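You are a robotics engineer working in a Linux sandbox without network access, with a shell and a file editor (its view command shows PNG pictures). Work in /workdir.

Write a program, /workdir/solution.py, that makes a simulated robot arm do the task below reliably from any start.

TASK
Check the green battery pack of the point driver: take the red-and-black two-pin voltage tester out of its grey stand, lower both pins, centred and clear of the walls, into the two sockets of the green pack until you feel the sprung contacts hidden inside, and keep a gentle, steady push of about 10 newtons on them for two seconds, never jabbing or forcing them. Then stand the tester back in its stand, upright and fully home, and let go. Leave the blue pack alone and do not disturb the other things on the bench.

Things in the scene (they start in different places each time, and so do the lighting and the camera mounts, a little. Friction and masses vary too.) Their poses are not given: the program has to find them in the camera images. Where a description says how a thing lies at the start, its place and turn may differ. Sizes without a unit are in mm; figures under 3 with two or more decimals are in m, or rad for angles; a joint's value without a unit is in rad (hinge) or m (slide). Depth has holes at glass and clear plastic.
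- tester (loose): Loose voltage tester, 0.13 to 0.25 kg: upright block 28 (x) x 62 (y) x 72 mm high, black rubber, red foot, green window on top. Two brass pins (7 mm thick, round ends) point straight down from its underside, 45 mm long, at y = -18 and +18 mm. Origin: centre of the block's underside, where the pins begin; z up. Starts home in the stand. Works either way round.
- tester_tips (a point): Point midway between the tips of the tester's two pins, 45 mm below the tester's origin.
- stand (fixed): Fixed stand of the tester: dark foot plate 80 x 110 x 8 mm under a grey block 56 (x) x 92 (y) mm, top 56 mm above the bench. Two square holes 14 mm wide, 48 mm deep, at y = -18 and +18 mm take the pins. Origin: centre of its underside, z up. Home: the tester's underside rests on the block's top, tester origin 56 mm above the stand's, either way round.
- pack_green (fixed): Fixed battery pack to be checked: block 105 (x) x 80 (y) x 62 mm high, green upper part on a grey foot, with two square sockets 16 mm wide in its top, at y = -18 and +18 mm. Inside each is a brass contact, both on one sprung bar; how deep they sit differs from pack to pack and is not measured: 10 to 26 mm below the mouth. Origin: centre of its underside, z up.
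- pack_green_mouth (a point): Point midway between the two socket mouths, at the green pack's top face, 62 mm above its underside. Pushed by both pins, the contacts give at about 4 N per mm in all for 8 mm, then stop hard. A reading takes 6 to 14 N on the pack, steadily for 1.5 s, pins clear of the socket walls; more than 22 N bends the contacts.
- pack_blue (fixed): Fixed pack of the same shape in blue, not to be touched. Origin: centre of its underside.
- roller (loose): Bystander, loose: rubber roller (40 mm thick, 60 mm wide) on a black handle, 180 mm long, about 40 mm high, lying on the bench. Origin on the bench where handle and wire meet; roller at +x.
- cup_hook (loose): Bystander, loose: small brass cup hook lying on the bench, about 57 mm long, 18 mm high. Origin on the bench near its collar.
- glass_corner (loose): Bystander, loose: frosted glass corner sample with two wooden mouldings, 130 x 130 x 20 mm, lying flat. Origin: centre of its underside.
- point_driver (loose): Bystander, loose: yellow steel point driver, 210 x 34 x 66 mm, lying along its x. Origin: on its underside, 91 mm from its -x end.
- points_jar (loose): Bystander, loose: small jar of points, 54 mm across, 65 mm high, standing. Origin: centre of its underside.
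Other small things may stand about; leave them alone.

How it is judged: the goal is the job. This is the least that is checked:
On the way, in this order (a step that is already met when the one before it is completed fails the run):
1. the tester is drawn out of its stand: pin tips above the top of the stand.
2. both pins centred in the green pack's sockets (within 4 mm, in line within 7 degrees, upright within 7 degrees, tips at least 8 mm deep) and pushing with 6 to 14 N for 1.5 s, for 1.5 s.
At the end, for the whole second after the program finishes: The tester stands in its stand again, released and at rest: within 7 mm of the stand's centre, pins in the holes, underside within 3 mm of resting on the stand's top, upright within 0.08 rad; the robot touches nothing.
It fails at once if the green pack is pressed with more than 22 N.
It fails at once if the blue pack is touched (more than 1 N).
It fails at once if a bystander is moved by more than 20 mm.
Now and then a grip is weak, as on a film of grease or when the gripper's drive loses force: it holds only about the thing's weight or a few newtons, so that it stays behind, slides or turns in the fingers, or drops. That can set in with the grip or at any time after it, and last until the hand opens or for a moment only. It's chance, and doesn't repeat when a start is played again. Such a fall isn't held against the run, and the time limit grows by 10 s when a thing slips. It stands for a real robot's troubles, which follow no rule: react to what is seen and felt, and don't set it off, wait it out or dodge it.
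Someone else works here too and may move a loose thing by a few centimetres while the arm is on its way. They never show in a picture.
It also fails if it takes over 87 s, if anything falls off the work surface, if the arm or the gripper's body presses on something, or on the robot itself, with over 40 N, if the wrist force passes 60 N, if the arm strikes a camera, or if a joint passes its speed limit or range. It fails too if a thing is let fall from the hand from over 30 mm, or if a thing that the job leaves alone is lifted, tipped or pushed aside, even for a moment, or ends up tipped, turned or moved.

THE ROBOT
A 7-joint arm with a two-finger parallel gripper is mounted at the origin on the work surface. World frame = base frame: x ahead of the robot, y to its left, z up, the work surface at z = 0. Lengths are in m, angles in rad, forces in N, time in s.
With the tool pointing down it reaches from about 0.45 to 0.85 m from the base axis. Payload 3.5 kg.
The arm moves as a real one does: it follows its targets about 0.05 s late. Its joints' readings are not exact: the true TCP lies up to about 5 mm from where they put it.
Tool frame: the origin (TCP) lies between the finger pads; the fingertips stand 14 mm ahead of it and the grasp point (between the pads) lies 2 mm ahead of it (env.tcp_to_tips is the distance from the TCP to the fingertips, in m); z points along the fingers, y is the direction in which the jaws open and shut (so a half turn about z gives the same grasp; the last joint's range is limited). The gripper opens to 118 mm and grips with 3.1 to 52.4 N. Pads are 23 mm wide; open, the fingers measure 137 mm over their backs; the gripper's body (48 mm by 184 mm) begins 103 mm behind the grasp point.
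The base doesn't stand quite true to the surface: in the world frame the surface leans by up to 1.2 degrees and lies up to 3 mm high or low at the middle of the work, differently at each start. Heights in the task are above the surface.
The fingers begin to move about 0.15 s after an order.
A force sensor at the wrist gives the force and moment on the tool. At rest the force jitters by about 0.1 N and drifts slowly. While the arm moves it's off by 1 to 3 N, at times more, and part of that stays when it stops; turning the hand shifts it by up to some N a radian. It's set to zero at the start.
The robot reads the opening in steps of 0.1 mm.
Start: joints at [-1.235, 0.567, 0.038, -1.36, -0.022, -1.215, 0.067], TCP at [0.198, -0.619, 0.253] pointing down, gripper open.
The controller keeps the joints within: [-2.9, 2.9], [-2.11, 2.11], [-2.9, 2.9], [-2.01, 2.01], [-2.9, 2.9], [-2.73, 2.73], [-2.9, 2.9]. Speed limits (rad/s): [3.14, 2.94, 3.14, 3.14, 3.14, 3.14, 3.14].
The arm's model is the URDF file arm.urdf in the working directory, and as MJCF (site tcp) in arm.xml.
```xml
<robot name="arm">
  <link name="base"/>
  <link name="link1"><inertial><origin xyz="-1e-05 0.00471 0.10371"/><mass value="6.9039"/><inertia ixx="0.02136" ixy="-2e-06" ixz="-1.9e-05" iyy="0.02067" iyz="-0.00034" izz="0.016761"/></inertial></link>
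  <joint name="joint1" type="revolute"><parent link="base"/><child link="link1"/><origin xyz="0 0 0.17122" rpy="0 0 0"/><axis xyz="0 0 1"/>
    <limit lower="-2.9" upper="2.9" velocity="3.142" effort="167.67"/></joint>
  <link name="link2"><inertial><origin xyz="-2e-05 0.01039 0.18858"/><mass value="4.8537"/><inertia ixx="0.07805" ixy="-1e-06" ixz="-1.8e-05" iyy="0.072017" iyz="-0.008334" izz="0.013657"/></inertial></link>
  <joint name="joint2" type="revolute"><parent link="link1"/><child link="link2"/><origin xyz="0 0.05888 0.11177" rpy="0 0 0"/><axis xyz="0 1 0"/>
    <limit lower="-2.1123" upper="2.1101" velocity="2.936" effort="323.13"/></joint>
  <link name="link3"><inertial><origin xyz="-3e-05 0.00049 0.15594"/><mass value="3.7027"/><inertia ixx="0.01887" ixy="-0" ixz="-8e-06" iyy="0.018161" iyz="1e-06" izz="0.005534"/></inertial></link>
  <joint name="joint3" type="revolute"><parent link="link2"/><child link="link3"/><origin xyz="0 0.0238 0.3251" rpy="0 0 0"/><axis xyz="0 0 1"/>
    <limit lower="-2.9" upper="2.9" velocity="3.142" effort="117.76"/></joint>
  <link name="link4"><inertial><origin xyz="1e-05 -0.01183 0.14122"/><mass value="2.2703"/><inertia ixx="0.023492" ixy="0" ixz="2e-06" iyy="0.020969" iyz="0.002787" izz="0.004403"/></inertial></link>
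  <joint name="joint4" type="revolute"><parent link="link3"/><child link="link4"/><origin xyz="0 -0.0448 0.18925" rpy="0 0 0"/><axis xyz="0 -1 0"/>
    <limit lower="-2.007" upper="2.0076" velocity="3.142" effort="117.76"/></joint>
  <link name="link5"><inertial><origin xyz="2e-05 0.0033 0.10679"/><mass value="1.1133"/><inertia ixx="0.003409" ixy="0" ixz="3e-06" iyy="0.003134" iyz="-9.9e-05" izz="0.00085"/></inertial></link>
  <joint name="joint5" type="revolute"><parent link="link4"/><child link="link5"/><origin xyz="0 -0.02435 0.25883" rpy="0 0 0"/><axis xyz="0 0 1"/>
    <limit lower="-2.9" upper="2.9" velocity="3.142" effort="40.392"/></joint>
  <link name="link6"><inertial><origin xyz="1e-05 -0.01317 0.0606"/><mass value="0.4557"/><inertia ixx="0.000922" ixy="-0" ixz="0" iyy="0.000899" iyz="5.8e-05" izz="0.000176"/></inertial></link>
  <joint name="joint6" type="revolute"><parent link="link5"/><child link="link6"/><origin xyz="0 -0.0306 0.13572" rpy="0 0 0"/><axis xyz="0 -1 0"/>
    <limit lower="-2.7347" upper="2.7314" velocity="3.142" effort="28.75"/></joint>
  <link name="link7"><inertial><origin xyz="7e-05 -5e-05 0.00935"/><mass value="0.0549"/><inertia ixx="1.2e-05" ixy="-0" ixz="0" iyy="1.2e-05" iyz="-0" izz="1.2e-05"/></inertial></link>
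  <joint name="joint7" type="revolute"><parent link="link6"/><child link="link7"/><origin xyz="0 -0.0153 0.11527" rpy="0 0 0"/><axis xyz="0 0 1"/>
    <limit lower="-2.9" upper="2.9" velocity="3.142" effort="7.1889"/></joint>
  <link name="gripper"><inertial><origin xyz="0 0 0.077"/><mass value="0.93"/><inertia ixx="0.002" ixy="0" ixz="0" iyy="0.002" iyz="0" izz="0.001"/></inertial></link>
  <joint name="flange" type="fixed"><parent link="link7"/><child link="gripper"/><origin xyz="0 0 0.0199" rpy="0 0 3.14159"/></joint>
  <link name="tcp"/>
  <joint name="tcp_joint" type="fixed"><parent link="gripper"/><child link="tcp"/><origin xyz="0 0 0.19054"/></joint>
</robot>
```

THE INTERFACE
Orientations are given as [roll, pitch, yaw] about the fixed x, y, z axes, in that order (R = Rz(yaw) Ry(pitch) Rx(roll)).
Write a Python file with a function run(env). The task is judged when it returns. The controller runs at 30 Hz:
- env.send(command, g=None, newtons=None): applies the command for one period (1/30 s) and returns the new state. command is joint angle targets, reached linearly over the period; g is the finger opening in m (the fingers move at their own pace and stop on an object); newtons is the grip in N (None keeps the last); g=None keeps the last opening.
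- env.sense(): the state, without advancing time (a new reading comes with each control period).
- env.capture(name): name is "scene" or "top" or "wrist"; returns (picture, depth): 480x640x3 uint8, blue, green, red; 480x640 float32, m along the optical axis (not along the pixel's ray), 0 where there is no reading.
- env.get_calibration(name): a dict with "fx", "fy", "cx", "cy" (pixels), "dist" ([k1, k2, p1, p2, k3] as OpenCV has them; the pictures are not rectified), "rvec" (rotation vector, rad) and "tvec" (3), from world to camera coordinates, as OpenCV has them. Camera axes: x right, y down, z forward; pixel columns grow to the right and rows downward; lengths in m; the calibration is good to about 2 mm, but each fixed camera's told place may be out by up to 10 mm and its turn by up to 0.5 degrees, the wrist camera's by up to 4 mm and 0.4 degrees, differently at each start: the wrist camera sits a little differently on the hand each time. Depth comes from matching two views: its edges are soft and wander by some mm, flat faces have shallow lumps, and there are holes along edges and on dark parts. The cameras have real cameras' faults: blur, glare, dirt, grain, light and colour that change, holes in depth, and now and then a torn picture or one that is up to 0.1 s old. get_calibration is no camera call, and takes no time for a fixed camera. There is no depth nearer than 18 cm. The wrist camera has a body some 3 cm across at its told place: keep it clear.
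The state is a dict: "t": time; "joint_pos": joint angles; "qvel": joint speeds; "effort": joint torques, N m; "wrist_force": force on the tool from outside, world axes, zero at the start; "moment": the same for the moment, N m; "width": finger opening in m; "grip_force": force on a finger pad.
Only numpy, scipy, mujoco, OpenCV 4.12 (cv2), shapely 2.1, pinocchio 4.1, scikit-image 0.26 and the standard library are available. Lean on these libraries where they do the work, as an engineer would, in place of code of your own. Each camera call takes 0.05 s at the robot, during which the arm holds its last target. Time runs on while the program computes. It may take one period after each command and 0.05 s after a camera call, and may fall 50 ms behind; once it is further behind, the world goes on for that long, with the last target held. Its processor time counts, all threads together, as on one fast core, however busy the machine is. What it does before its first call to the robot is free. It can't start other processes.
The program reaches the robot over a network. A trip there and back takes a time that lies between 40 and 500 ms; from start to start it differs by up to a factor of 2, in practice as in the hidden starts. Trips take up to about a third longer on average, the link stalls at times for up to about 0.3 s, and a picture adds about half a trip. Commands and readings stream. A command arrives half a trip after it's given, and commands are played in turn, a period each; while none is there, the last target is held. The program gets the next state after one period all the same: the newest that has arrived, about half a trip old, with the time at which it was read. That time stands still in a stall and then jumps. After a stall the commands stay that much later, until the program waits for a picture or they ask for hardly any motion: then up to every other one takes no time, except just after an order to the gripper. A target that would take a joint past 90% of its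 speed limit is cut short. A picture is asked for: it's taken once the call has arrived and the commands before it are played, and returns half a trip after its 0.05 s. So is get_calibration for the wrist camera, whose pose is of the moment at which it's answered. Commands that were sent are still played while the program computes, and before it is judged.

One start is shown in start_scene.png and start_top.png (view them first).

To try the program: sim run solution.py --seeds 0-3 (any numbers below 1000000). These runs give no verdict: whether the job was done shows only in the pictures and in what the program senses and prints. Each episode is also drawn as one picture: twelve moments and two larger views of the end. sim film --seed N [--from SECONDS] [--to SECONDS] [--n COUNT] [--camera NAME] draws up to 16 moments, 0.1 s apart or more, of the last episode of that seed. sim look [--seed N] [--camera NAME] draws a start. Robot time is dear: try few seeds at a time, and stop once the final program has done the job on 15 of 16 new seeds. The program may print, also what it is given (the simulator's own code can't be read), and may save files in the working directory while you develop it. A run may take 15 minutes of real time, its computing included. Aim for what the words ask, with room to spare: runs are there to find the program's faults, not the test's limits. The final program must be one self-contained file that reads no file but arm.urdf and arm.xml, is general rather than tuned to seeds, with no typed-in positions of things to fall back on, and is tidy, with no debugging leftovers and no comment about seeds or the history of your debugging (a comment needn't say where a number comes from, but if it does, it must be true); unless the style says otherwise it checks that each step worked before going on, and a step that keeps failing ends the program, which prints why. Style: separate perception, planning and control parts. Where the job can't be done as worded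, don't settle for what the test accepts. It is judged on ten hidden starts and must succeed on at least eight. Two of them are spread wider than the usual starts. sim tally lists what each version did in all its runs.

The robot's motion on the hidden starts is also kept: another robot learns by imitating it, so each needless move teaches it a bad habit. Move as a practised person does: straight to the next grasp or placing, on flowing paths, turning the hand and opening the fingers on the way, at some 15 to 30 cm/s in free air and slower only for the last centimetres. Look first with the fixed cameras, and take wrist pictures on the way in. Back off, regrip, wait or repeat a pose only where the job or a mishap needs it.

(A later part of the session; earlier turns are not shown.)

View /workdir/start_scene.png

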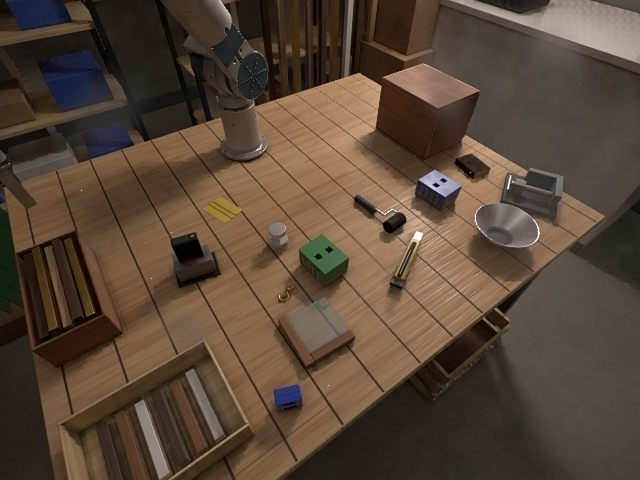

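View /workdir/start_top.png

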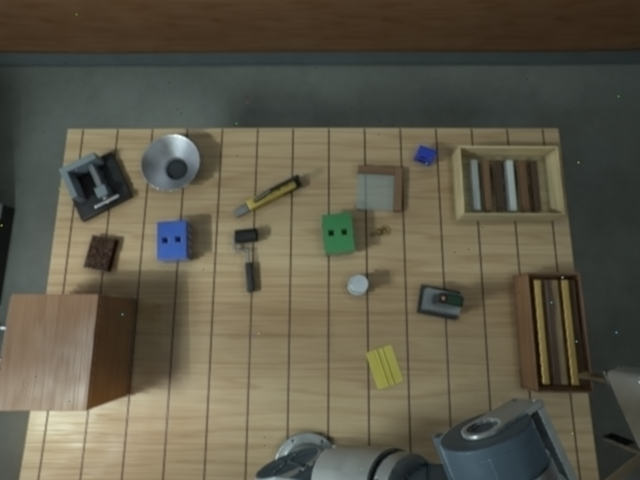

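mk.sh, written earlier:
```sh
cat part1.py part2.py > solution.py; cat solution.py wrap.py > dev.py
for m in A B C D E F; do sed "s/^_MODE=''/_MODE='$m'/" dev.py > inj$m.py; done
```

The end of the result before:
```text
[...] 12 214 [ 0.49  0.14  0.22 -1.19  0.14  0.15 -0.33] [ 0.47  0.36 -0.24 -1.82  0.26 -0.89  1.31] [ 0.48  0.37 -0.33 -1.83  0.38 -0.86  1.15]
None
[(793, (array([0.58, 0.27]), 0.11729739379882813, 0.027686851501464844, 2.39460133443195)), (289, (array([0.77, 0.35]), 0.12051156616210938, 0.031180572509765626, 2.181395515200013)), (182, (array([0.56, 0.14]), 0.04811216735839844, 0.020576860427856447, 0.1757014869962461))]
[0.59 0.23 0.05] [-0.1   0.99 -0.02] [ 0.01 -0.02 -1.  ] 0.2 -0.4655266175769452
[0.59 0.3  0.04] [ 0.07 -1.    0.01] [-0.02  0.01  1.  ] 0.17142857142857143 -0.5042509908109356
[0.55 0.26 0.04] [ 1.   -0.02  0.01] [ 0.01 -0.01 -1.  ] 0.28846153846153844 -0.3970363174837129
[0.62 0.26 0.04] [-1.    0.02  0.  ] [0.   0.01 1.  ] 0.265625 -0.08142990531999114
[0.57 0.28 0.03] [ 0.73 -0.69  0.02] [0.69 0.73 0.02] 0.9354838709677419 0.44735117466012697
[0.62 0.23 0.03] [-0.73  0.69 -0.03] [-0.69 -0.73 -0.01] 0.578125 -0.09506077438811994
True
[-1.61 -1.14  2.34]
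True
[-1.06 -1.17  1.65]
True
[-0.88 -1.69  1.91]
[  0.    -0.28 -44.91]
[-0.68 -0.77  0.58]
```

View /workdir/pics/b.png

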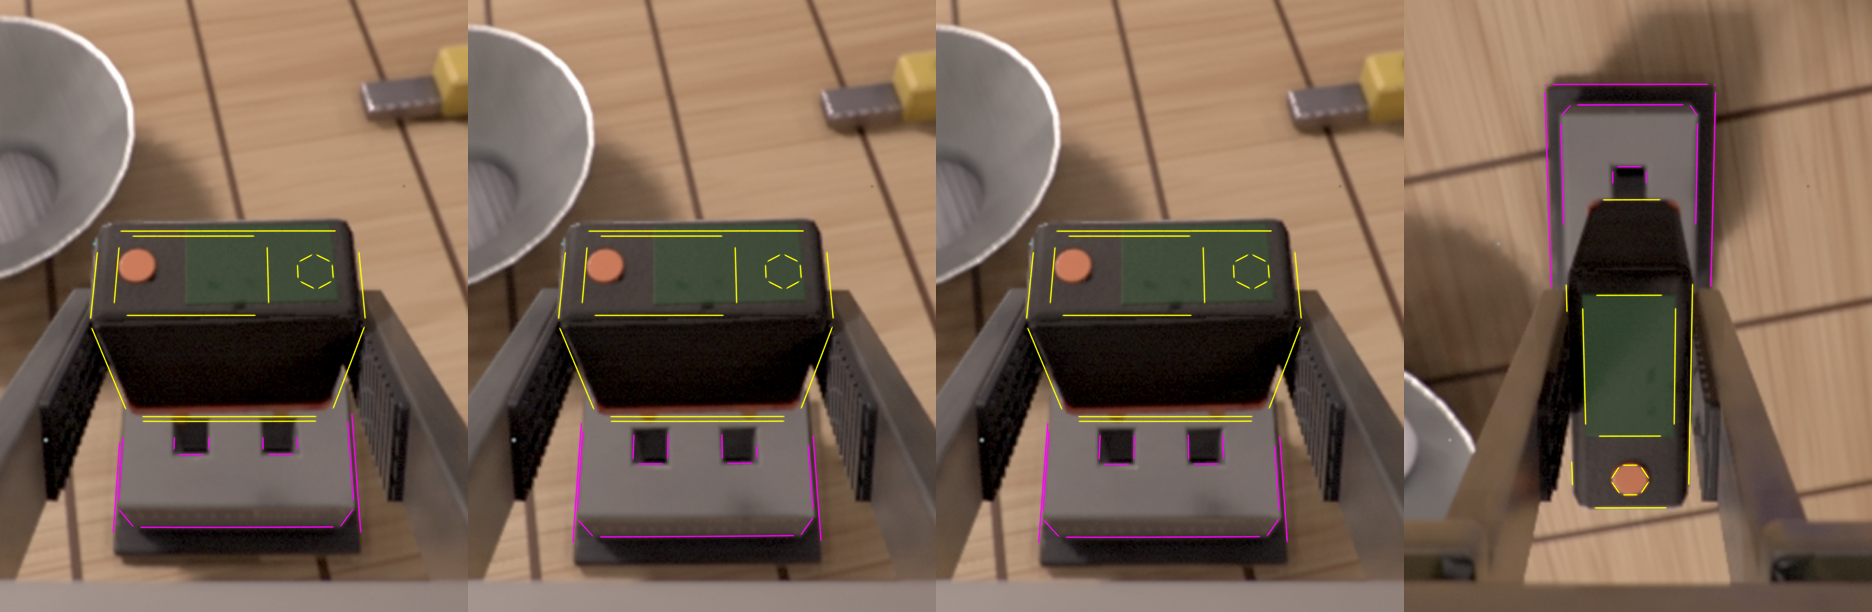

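```bash
cd /workdir; sh mk.sh; cat solution.py
```

```text
"""Check the green battery pack with the two-pin voltage tester and put the tester back.

Parts: the things' shapes, perception, planning, control, and the job that ties them together.
Poses are 4x4 matrices; lengths are in m, angles in rad, forces in N.
"""
from dataclasses import dataclass
from itertools import islice, product

import cv2
import mujoco
import numpy as np
from scipy.optimize import least_squares
from scipy.spatial.transform import Rotation

cv2.setNumThreads(1)

MM = 1e-3
DEG = np.pi / 180
PERIOD = 1 / 30


class Failure(Exception):
    """A step cannot be done; ends the program."""


class Dropped(Exception):
    """The tester is no longer between the fingers."""


def pose(position=(0, 0, 0), rotation=np.eye(3)):
    matrix = np.eye(4)
    matrix[:3, :3], matrix[:3, 3] = rotation, position
    return matrix


def turn(rotvec):
    return cv2.Rodrigues(np.array(rotvec, float))[0]


def step(x=0.0, y=0.0, z=0.0, rx=0.0, ry=0.0, rz=0.0):
    return pose((x, y, z), turn((rx, ry, rz)))


def inverse(matrix):
    return pose(-matrix[:3, :3].T @ matrix[:3, 3], matrix[:3, :3].T)


def apply(matrix, points):
    return np.asarray(points) @ matrix[:3, :3].T + matrix[:3, 3]


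def alike(a, b, distance, angle):
    between = inverse(a) @ b
    return (np.linalg.norm(between[:3, 3]) < distance
            and np.trace(between[:3, :3]) > 1 + 2 * np.cos(angle))


# ------------------------------------------------------------------------------------ shapes

def block(size_x, size_y, bottom, top, x=0.0, y=0.0):
    """Box as (low corner, high corner), from figures in mm."""
    return MM * np.array([[x - size_x / 2, y - size_y / 2, bottom],
                          [x + size_x / 2, y + size_y / 2, top]])


def rectangle(size_x, size_y, z, y=0.0):
    """The four edges of a level rectangle, from figures in mm."""
    corners = MM * np.array([[sx * size_x / 2, y + sy * size_y / 2, z]
                             for sx, sy in ((1, 1), (-1, 1), (-1, -1), (1, -1))])
    return list(zip(corners, np.roll(corners, -1, axis=0)))


def outline(box, eye):
    """The edges that bound a box's image as seen from the point eye."""
    facing = np.array([eye < box[0], eye > box[1]])
    edges = []
    for (a, b, along), i, j in product(((0, 1, 2), (1, 2, 0), (2, 0, 1)), (0, 1), (0, 1)):
        if facing[i, a] != facing[j, b]:
            ends = np.zeros((2, 3))
            ends[:, a], ends[:, b], ends[:, along] = box[i, a], box[j, b], box[:, along]
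            edges.append(ends)
    return edges


STAND_TOP, PACK_TOP, TESTER_TOP = 56 * MM, 62 * MM, 72 * MM
TESTER_THICKNESS, TESTER_WIDTH, PIN_LENGTH = 28 * MM, 62 * MM, 45 * MM
CONTACT_DEPTHS = (10 * MM, 26 * MM)
CONTACT_STIFFNESS = 4 / MM

STAND = [block(80, 110, 0, 8), block(56, 92, 8, 56)]
PACK = [block(105, 80, 0, 62)]
TESTER = [block(28, 62, 0, 72)]
PINS = [MM * np.array([[0, y, 0], [0, y, -43]]) for y in (-18, 18)]
RED_SPOTS = MM * np.array([(0, 19.5, 74), *product((-11.8, 11.8), (-29.3, 29.3), [5])])
TESTER_IN_STAND = STAND + [block(28, 62, 56, 128)]
HOME = step(z=STAND_TOP)
EITHER_WAY = (step(), step(rz=np.pi))


def hand_shape(opening):
    """Fingers and body in the tool frame."""
    side = opening / MM / 2 + 8
    return [block(25, 16, -101, 14, y=-side), block(25, 16, -101, 14, y=side),
            block(48, 184, -160, -101)]


def stand_edges(eye):
    holes = rectangle(14, 14, 56, y=-18) + rectangle(14, 14, 56, y=18)
    return outline(STAND[0], eye) + outline(STAND[1], eye) + holes


def pack_edges(eye):
    return rectangle(105, 80, 62) + rectangle(16, 16, 62, y=-18) + rectangle(16, 16, 62, y=18)


def tester_edges(eye):
    """What shows from the point eye: outline, pins, and the foot, window and lamp as pictured."""
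    radius, middle, edges = 5.5 * MM, np.array([0, 0, TESTER_TOP / 2]), []
    sight = eye - middle
    from_above = sight[2] > np.hypot(*sight[:2]) and abs(eye[0]) < 50 * MM
    for a, b in outline(TESTER[0] + [[radius], [-radius]], eye):  # the block's edges are rounded
        outward = np.cross(b - a, eye - a)
        outward *= radius * np.sign(outward @ (a - middle)) / np.linalg.norm(outward)
        longer = 3 * MM * (b - a) / np.linalg.norm(b - a)
        if a[2] == b[2] or not from_above:  # seen end on, the upright edges glint
            edges.append((a + outward - longer, b + outward + longer))
    if not from_above:
        across = 3.5 * MM * np.array([-sight[1], sight[0], 0]) / np.hypot(*sight[:2])
        edges += [pin + side * across for pin in PINS for side in (-1, 1)]
    if abs(eye[0]) > 50 * MM:
        edges.append(MM * np.array([[np.copysign(14, eye[0]), y, 9.5] for y in (-28, 28)]))
    if eye[2] > TESTER_TOP + 60 * MM:
        angles = np.linspace(0, 2 * np.pi, 7)
        lamp = MM * np.c_[4.5 * np.cos(angles), 19.5 + 4.5 * np.sin(angles), np.full(7, 74)]
        edges += rectangle(20, 34, 72.5, y=-8) + list(zip(lamp[:-1], lamp[1:]))
    return edges


def surface(box, spacing):
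    """Points spread over a box's faces."""
    ticks = [np.linspace(low, high, 2 + int((high - low) / spacing)) for low, high in box.T]
    points = np.array(list(product(*ticks)))
    return points[((points == box[0]) | (points == box[1])).any(1)]


# -------------------------------------------------------------------------------- perception

class Camera:
    """Lens model, with the viewing ray of every second pixel."""

    def __init__(self, calibration):
        c = calibration
        self.matrix = np.array([[c["fx"], 0, c["cx"]], [0, c["fy"], c["cy"]], [0, 0, 1]])
        self.distortion = np.asarray(c["dist"], float)
        self.pose = inverse(pose(np.ravel(c["tvec"]), turn(c["rvec"])))
        pixels = np.mgrid[0:640:2, 0:480:2].T.astype(np.float32)
        rays = cv2.undistortPoints(pixels.reshape(-1, 1, 2), self.matrix, self.distortion)
        self.rays = np.dstack([rays.reshape(pixels.shape), np.ones(pixels.shape[:2])])

    def project(self, points):
        """Pixels of points in the camera frame; these lenses distort radially only."""
        flat = points[..., :2] / points[..., 2:]
        r2 = (flat ** 2).sum(-1, keepdims=True)
        k1, k2, _, _, k3 = self.distortion
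        flat = flat * (1 + r2 * (k1 + r2 * (k2 + r2 * k3)))
        return flat * self.matrix.diagonal()[:2] + self.matrix[:2, 2]


class View:
    """One picture, with its depth as world points and as heights above the bench."""

    def __init__(self, camera, camera_pose, picture, depth):
        self.camera, self.eye, self.from_world = camera, camera_pose[:3, 3], inverse(camera_pose)
        self.picture = picture
        self.depth = depth = depth[::2, ::2]
        self.valid = depth > 0
        self.points = apply(camera_pose, (camera.rays * depth[..., None]).reshape(-1, 3))
        self.points = self.points.reshape(camera.rays.shape)
        self.pixel_area = (2 * depth / camera.matrix[0, 0]) ** 2
        self.bench = self._fit_bench()
        self.height = np.where(self.valid, self.points @ (*-self.bench[:2], 1) - self.bench[2], -1)
        self.hand = []

    def _fit_bench(self):
        """Coefficients (a, b, c) of the bench plane z = a x + b y + c."""
        points = self.points[::3, ::3][self.valid[::3, ::3]]
        points = points[(np.abs(points[:, 2]) < 40 * MM) & (points[:, 0] > 0.15)]
        if len(points) < 200:
            raise Failure("the bench is not in view")
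        rows = np.c_[points[:, :2], np.ones(len(points))]
        plane = np.array([0, 0, np.median(points[:, 2])])
        for share in (80, 70, 70, 70, 70):
            error = np.abs(rows @ plane - points[:, 2])
            keep = error <= np.percentile(error, share)
            plane = np.linalg.lstsq(rows[keep], points[keep, 2], rcond=None)[0]
        return plane

    def on_bench(self, x, y, yaw):
        a, b, c = self.bench
        return pose((x, y, a * x + b * y + c), turn((b, -a, 0)) @ turn((0, 0, yaw)))

    def project(self, points):
        return self.camera.project(apply(self.from_world, points))

    def redness(self, pixels):
        samples = cv2.remap(self.picture, pixels[None].astype(np.float32), None, cv2.INTER_LINEAR)
        _, green, red = samples[0].astype(float).T
        return (red - green) / (red + green + 20)

    def near(self, position, radius):
        offset = self.points[..., :2] - position[:2]
        return self.valid & (offset[..., 0] ** 2 + offset[..., 1] ** 2 < radius ** 2)

    def blobs(self, mask, least_area):
        """Points of each connected part of the mask that covers at least the given area."""
        closed = cv2.morphologyEx(mask.astype(np.uint8), cv2.MORPH_CLOSE, np.ones((3, 3)))
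        labels = cv2.connectedComponents(closed)[1][mask]
        areas, points = np.bincount(labels, self.pixel_area[mask]), self.points[mask]
        return [points[labels == i] for i in np.flatnonzero(areas >= least_area)]

    def hidden(self, points, solids):
        """Which points lie behind one of the solids, given as (pose, boxes, margin)."""
        hidden = np.zeros(len(points), bool)
        for where, boxes, margin in solids:
            eye = apply(inverse(where), self.eye)
            rays = apply(inverse(where), points) - eye + 1e-12
            for box in boxes:
                a, b = (box[0] - margin - eye) / rays, (box[1] + margin - eye) / rays
                enter, leave = np.minimum(a, b).max(1), np.maximum(a, b).min(1)
                hidden |= (enter < leave) & (enter < 1) & (leave > 0)
        return hidden


def thin(points, count):
    return points[::max(1, len(points) // count)]


def footprint(points):
    """Centre, long side, short side and heading of the long side of the points, from above."""
    centre, (a, b), angle = cv2.minAreaRect((points[:, :2] / MM).astype(np.float32))
    return MM * np.array(centre), MM * max(a, b), MM * min(a, b), (angle + 90 * (a < b)) * DEG


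def distance_to(boxes, points):
    """Signed distance from the points to the union of the boxes."""
    boxes = np.array(boxes)[:, None]
    beyond = np.maximum(boxes[..., 0, :] - points, points - boxes[..., 1, :])
    return (np.linalg.norm(np.maximum(beyond, 0), axis=2) + np.minimum(beyond.max(2), 0)).min(0)


def fit_depth(view, boxes, centre, yaws):
    """Pose of boxes standing on the bench, and the share of raised points that they explain."""
    reach = np.linalg.norm(boxes[0][1, :2]) + 10 * MM
    nearby = view.near(centre, reach) & (view.height < boxes[-1][1, 2] + 30 * MM)
    raised = thin(view.points[nearby & (view.height > 20 * MM)], 250)
    if len(raised) < 30:
        return None, 0.0
    points = np.vstack([raised, thin(view.points[nearby & (view.height < 5 * MM)], 100)])
    solid = boxes + [block(2000, 2000, -100, 0), boxes[0] - [[0, 0, 0.1], [0, 0, 0]]]

    def misfit(p):
        return distance_to(solid, apply(inverse(view.on_bench(*p)), points)) / MM

    yaw = min(yaws, key=lambda yaw: np.abs(misfit((*centre, yaw))).mean())
    fit = least_squares(misfit, (*centre, yaw), loss="cauchy", f_scale=3, x_scale=(1, 1, 30),
                        ftol=1e-3, max_nfev=15)
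    return view.on_bench(*fit.x), np.mean(np.abs(fit.fun[:len(raised)]) < 6)


def best_fit(fits):
    where, share = max(fits, key=lambda fit: fit[1], default=(None, 0))
    return where if share > 0.7 else None


def find_stand(view, region):
    """Rough pose of the stand, known by the tester's top standing out of it."""
    fits = []
    for blob in view.blobs(region & (view.height > 85 * MM) & (view.height < 0.17), 2e-4):
        centre, length, _, _ = footprint(blob)
        if length < 100 * MM:
            body = view.near(centre, 80 * MM) & (view.height > 40 * MM) & (view.height < 0.14)
            centre = view.points[body].mean(0)[:2] if body.any() else centre
            fits.append(fit_depth(view, TESTER_IN_STAND, centre, np.arange(0, 180, 10) * DEG))
    return best_fit(fits)


def find_pack(view, region):
    """Rough pose of the green pack, known by its colour, height and size."""
    blue, green, red = cv2.split(cv2.blur(view.picture, (3, 3))[::2, ::2].astype(np.float32))
    is_green = green > 1.08 * np.maximum(red, blue) + 2
    fits = []
    for blob in view.blobs(region & is_green & (np.abs(view.height - PACK_TOP) < 14 * MM), 2e-3):
        centre, length, _, heading = footprint(blob)
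        if 70 * MM < length < 135 * MM:
            fits.append(fit_depth(view, PACK, centre, (heading, heading + np.pi / 2)))
    return best_fit(fits)


def edge_pieces(view, edges_of, where, solids):
    """The visible edges, cut into short pieces: their ends in the thing's frame, (n, 2, 3)."""
    pieces = []
    for a, b in edges_of(apply(inverse(where), view.eye)):
        length = np.linalg.norm(b - a)
        corner = min(3 * MM / length, 0.15)
        cuts = a + np.outer(np.linspace(corner, 1 - corner, 2 + int(length / (8 * MM))), b - a)
        pieces += zip(cuts[:-1], cuts[1:])
    pieces = np.array(pieces)
    ends = apply(where, pieces.reshape(-1, 3))
    pixels = view.project(ends)
    unseen = view.hidden(ends, solids) | (np.abs(pixels - (320, 240)) > (310, 230)).any(1)
    return pieces[~unseen.reshape(-1, 2).any(1)]


def normals_of(ends):
    along = ends[:, 1] - ends[:, 0]
    return along[:, ::-1] * (1, -1) / (np.linalg.norm(along, axis=1, keepdims=True) + 1e-9)


def trace_edges(view, ends, reach):
    """Look across each projected piece for the nearest strong change of colour.

    Returns the pixels found, the pieces' normals, and a weight from 0 to 1 for the contrast.
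    """
    along, normals = ends[:, 1] - ends[:, 0], normals_of(ends)
    offsets = np.arange(-reach - 1.5, reach + 1.6, 0.5)
    bases = ends[:, :1] + np.linspace(0, 1, 7)[:, None] * along[:, None]
    grid = bases[:, :, None] + offsets[:, None] * normals[:, None, None]
    samples = cv2.remap(view.picture, grid.reshape(-1, len(offsets), 2).astype(np.float32), None,
                        cv2.INTER_LINEAR, borderMode=cv2.BORDER_REPLICATE)
    colours = samples.reshape(len(ends), 7, -1, 3).mean(1, dtype=np.float32) / 255
    profile = cv2.cvtColor(colours, cv2.COLOR_BGR2Lab)
    change = np.linalg.norm(profile[:, 4:] - profile[:, :-4], axis=2)
    inner, offsets = change[:, 1:-1], offsets[3:-3]
    peaks = inner * (inner >= change[:, :-2]) * (inner >= change[:, 2:])
    rows, best = np.arange(len(ends)), np.argmax(peaks / (1 + (offsets / reach) ** 2), axis=1)
    before, peak, after = (change[rows, best + i] for i in range(3))
    found = offsets[best] + 0.25 * np.clip((after - before) / (2 * peak - before - after + 1e-6), -1, 1)
    weights = np.clip((peaks[rows, best] - 1.5) / 5, 0, 1)
    return ends.mean(1) + found[:, None] * normals, normals, weights


def fit_edges(view, edges_of, boxes, guess, spread, others=(), pivot=np.eye(4), reaches=(6, 3, 2)):
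    """Refine a pose until the thing's edges lie on the picture's.

    spread is the doubt in the guess along and about the axes of the frame pivot.
    Returns the pose and the share of edge pieces that were matched.
    """
< truncated lines 348-995 >
...f.travel + lead - self.ordered, 0, speed * PERIOD))
        return False

    def hold(self, wanted, seconds, stiffness):
        """Press on a spring with a steady force; returns the forces felt, or None if it gave way."""
        furthest, held = self.travel + wanted / stiffness + 3 * MM, []
        for _ in range(round((seconds + 6) / PERIOD)):
            force = self.force
            if self.robot.fresh:
                steady = abs(force - wanted) < (2.5 if held else 1.0)
                held = held + [(self.robot.state["t"], force)] if steady else []
            if held and held[-1][0] - held[0][0] >= seconds:
                return np.array(held)[:, 1]
            if self.travel > furthest:
                break
            allowed = self.travel + (wanted + 5 - force) / stiffness - self.ordered
            change = min(2.0 * PERIOD * (wanted - force) / stiffness, max(allowed, 0))
            self.advance(change if self.robot.fresh else 0.0)
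        return None


# --------------------------------------------------------------------------------------- job

PUSH_FORCE, PUSH_TIME = 10.0, 2.0
WIDE_OPENING, LOOK_OPENING, GRASP_OPENING = 110 * MM, 60 * MM, 50 * MM
TRIES, MOST_STEPS = 3, 16


class Job:
    def __init__(self, env, kinematics):
        self.kinematics, self.robot = kinematics, Robot(env, kinematics)
        self.stand = self.pack = self.in_hand = self.heights = self.bystanders = None
        self.settled = self.measured = False

    def run(self):
        self.survey()
        next_step = self.take
        for _ in range(MOST_STEPS):
            try:
                next_step = next_step()
            except Dropped:
                print("the tester slipped out of the fingers")
                over_stand = np.hypot(*(self.robot.let_go_at - self.stand[:2, 3])) < 50 * MM
                next_step = self.take if over_stand else self.fetch
            if next_step is None:
                return print("done: the reading is taken and the tester is home")
        raise Failure("the tester keeps getting away")

    def observe(self, locate, tries=TRIES):
        """Take wrist pictures until locate finds what it looks for; None if it never does."""
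        self.robot.wait(0.1)
        for _ in range(tries):
            found = locate(self.robot.look("wrist"))
            if found is not None:
                return found
            self.robot.wait(PERIOD)
        return None

    def survey(self):
        """Find the stand and the green pack with the fixed cameras."""
        views = []
        while self.stand is None or self.pack is None:
            if len(views) == 2 * TRIES:
                raise Failure("the fixed cameras do not show both the tester and the green pack")
            view = self.robot.look(("top", "scene")[len(views) % 2])
            bench = view.near(np.zeros(2), 0.95) & (view.points[..., 0] > 0.2)
            self.stand = find_stand(view, bench) if self.stand is None else self.stand
            self.pack = find_pack(view, bench) if self.pack is None else self.pack
            views.append(view)
        others = ~views[0].near(self.stand[:3, 3], 70 * MM)
        self.heights = HeightMap(views[0], others, 20 * MM)
        self.bystanders = HeightMap(views[0], others & ~views[0].near(self.pack[:3, 3], 75 * MM), 10 * MM)
        self.robot.find_mount()

    def aim(self, tester, grasp):
        return handier_way(self.kinematics, self.robot.point, tester, grasp)

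    def line_up(self, tester):
        """Waypoint that puts the held tester at a nearby pose, with the arm's posture kept."""
        options = [waypoint(tester @ way @ inverse(self.in_hand), self.robot.point[6])
                   for way in EITHER_WAY]
        return max(options, key=lambda option: np.sum(pose_of(option)[:3, :3] * self.robot.tcp[:3, :3]))

    def look_at_home(self, view):
        """The tester, if it is home. The fingertips in the picture true up the camera's mount."""
        robot, found = self.robot, locate_home(view, self.stand)
        if found is None:
            return None
        offset = finger_midline(view, robot.tcp, robot.state["width"])
        robot.mount = step(y=-offset) @ robot.mount
        stand, tester = (pose(-offset * robot.tcp[:3, 1]) @ where for where in found)
        if not self.settled:  # the fixed camera errs about as much at the pack as at the stand
            self.pack = pose(stand[:3, 3] - self.stand[:3, 3]) @ self.pack
        self.stand, self.settled = stand, True
        return tester

    def look_in_hand(self, view):
        tester = locate_held(view, self.robot.tcp, self.robot.tcp @ self.in_hand)
        if tester is not None:
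            self.in_hand = inverse(self.robot.tcp) @ tester
        return tester

    def look_at_pack(self, view):
        tester = self.look_in_hand(view)
        return None if tester is None else locate_pack(view, self.pack, tester)

    def look_at_stand(self, view):
        tester = self.look_in_hand(view)
        return None if tester is None else locate_empty_stand(view, self.stand, tester)

    def take(self):
        """Grasp the tester in its stand."""
        robot = self.robot
        robot.opening = LOOK_OPENING
        robot.move([(above_home(self.kinematics, robot.point, self.stand), FREE_SPEED)], rounding=0.6)
        tester, robot.let_go_at = self.observe(self.look_at_home), self.stand[:2, 3]
        if tester is None:
            return self.fetch
        if self.measured:
            return None
        self.in_hand, up = inverse(PINCH), tester[:3, 2]
        grasp = self.line_up(tester)
        robot.opening = GRASP_OPENING
        if not robot.move_guarded([(shifted(grasp, up * 42 * MM), NEAR_SPEED),
                                   (shifted(grasp, up * 10 * MM), NEAR_SPEED), (grasp, HOLE_SPEED)], 0.4):
            return self.fetch
        if not robot.grip(TESTER_THICKNESS):
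            return self.fetch
        self.in_hand = inverse(robot.tcp) @ tester
        return self.measure

    def carry(self, goal):
        self.robot.move(carry_legs(self.robot.point, goal, self.in_hand, self.heights), rounding=0.5)

    def measure(self):
        """Bring the pins into the green pack's sockets and take the reading."""
        robot, at_mouth = self.robot, step(z=PACK_TOP + PIN_LENGTH)
        self.carry(shifted(self.aim(self.pack @ at_mouth, inverse(self.in_hand)), (0, 0, HOVER)))
        for attempt in range(TRIES):
            expected, pack = self.in_hand, self.observe(self.look_at_pack)
            if pack is None:
                print("the wrist camera cannot make out the tester and the green pack")
                break
            self.pack, up = pack, pack[:3, 2]
            entry = self.line_up(pack @ at_mouth)
            wary = attempt > 0 or has_slipped(expected, self.in_hand)
            push = self.feel_contacts(entry, up, wary)
            if push and self.press(push):
                self.measured = True
                break
            if attempt < TRIES - 1:
                robot.move([(shifted(entry, up * HOVER), HOLE_SPEED)])
        return self.bring_back

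    def enter(self, rim, up, wary):
        """Bring the pins' tips to the rim of a pair of holes; returns whether nothing was met.

        After a slip the tips are less certain, so they feel their way past the rim.
        """
        legs = [(shifted(rim, up * level * MM), speed)
                for level, speed in ((20, NEAR_SPEED), (10, HOLE_SPEED), (5, ENTRY_SPEED))]
        if not wary:
            return legs
        if self.robot.move_guarded(legs) and not Push(self.robot, -up).touch(9 * MM, 4.5 * MM, 1 * MM):
            return []
        print("the pins met the rim")
        self.robot.ease_off()
        return None

    def feel_contacts(self, rim, up, wary):
        """Lower the pins until they meet the contacts; returns the Push that did, or None."""
        def depth(position):
            return (rim[:3] - position[:3]) @ up

        robot, legs = self.robot, self.enter(rim, up, wary)
        if legs is None or legs and not robot.move_guarded(
                legs + [(shifted(rim, -up * 5 * MM), 0.015)], hand_over=lambda: depth(robot.point) > -2.5 * MM):
            return None
        push = Push(robot, -up)
        touched = push.touch(CONTACT_DEPTHS[1] + 6 * MM - depth(robot.point), 13 * MM, 2.5 * MM)
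        reached = depth(robot.tcp[:, 3])
        if touched and reached > CONTACT_DEPTHS[0] - 4 * MM:
            print(f"contacts felt {reached / MM:.0f} mm down")
            return push
        print("the pins met something too early" if touched else "no contacts were felt")
        robot.ease_off()
        return None

    def press(self, push):
        """Keep up the push. If the tester slides in the fingers, grip anew where it stands."""
        robot = self.robot
        tester = robot.tcp @ self.in_hand
        for attempt in range(1, TRIES + 1):
            forces = push.hold(PUSH_FORCE, PUSH_TIME, CONTACT_STIFFNESS)
            if forces is not None:
                print(f"pushed for {PUSH_TIME:.0f} s with {forces.min():.1f} to {forces.max():.1f} N")
                return True
            print("the tester slides in the fingers; gripping anew")
            robot.set_fingers(TESTER_THICKNESS + attempt * 7 * MM)
            self.in_hand = min((inverse(way @ PINCH) for way in EITHER_WAY),
                               key=lambda option: np.abs(option - self.in_hand).sum())
            robot.move([(self.line_up(tester), HOLE_SPEED)], rounding=0.2)
            if not robot.grip(TESTER_THICKNESS):
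                raise Dropped
            push = Push(robot, push.direction, push.zero)
        return False

    def bring_back(self):
        home = self.aim(self.stand @ HOME, inverse(self.in_hand))
        self.carry(shifted(home, self.stand[:3, 2] * (PIN_LENGTH + HOVER)))
        self.seat(wary=False)
        if self.observe(self.look_at_home) is None:
            return self.fetch
        if not self.measured:
            raise Failure("no reading could be taken; the tester is back in its stand")
        return None

    def seat(self, wary):
        """From above the stand: lower the tester until it is felt to rest, and let go."""
        robot = self.robot
        for attempt in range(TRIES):
            expected, stand = self.in_hand, self.observe(self.look_at_stand)
            wary = wary or attempt > 0 or stand is None or has_slipped(expected, self.in_hand)
            stand = self.stand if stand is None else stand
            home, up = self.line_up(stand @ HOME), stand[:3, 2]
            legs = self.enter(shifted(home, up * PIN_LENGTH), up, wary)
            if legs is not None:
                legs += [(shifted(home, up * 42 * MM), ENTRY_SPEED)] if legs else []
                if self.set_down(home, up, legs):
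                    return self.let_go()
                self.observe(self.look_in_hand)
                if abs((robot.tcp @ self.in_hand - stand @ HOME)[:3, 3] @ up) < 6 * MM:
                    return self.let_go()  # it had only slid in the fingers
            print("the tester did not go home")
            robot.move([(shifted(home, up * (PIN_LENGTH + HOVER)), HOLE_SPEED)])
        raise Failure("the tester does not go into its stand")

    def set_down(self, place, up, legs, doubt=2 * MM):
        """Follow legs, then sink to place; returns whether the tester was felt to rest there."""
        def height(position):
            return (position[:3] - place[:3]) @ up

        robot = self.robot
        legs = legs + [(shifted(place, up * (doubt + level * MM)), speed)
                       for level, speed in ((6, HOLE_SPEED), (1.5, ENTRY_SPEED), (-4, 0.01))]
        if not robot.move_guarded(legs, hand_over=lambda: height(robot.point) < doubt):
            return False
        touched = Push(robot, -up).touch(2 * doubt + 3 * MM, 6 * MM, 1.2 * MM)
        robot.ease_off()
        return touched and abs(height(robot.tcp[:, 3])) < doubt + 2 * MM

    def let_go(self):
        """Open, and draw the fingers back along themselves."""
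        robot = self.robot
        robot.set_fingers(robot.held_width + 22 * MM)
        robot.opening = max(robot.opening, LOOK_OPENING)
        robot.move(leave_legs(robot.point))

    def fetch(self):
        """Find the tester after a mishap, and stand it in its stand if it is not there."""
        robot = self.robot
        tester, view = self.search()
        if any(alike(self.stand @ HOME @ way, tester, 9 * MM, 12 * DEG) for way in EITHER_WAY):
            return self.take
        rescue = Rescue(self.kinematics, robot.point, robot.joints, view,
                        HeightMap(view, other_things(view, tester), 0), self.heights)
        direct = rescue.to_stand(tester, self.stand)
        transfer = direct or rescue.to_better_place(tester)
        if transfer is None:
            raise Failure("the tester lies where the hand cannot get at it")
        print("picking the tester up" + ("" if direct else " to turn it round"))
        robot.opening = transfer.size + 24 * MM
        legs = reach_legs(robot.point, transfer.pick)
        robot.move(legs[:2])
        robot.move_guarded(legs[2:])
        if not robot.grip(transfer.size):
            return self.fetch
        self.in_hand, up = inverse(robot.tcp) @ tester, self.stand[:3, 2]
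        self.carry(shifted(transfer.put, up * (PIN_LENGTH + HOVER)))
        if direct:
            self.seat(wary=True)
            return self.take
        self.set_down(transfer.put, up, [], doubt=6 * MM)
        self.let_go()
        return self.fetch

    def search(self):
        """Look at the place where the tester was lost, then around it; returns (pose, view)."""
        robot = self.robot
        robot.opening = WIDE_OPENING
        fixtures = [(self.stand, STAND, 0.0), (self.pack, PACK, 0.0)]
        spots = [robot.let_go_at + offset for offset in ((0, 0), (0, 0.17), (0, -0.17))]
        for _ in range(2 * TRIES):
            if not spots:
                break
            spot = spots.pop(0)
            robot.move([(shifted(robot.point, (0, 0, max(0.18 - robot.point[2], 0))), NEAR_SPEED),
                        (lookout(self.kinematics, robot.point, spot), FREE_SPEED)])
            view = self.observe(lambda view: view)
            home = locate_home(view, self.stand)
            if home is not None:
                return home[1], view
            blobs = new_things(view, self.bystanders, fixtures)
            tester = locate_loose(view, blobs, fixtures)
            if tester is not None and in_full_view(view, tester):
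                return tester, view
            seen = [blob[:, :2].mean(0) for blob in blobs] if tester is None else [tester[:2, 3]]
            spots = [place for place in seen[:1] if np.hypot(*(place - spot)) > 30 * MM] + spots
        raise Failure("the tester cannot be found")


def run(env):
    try:
        Job(env, Kinematics()).run()
    except Failure as failure:
        print(f"stopped: {failure}")
```

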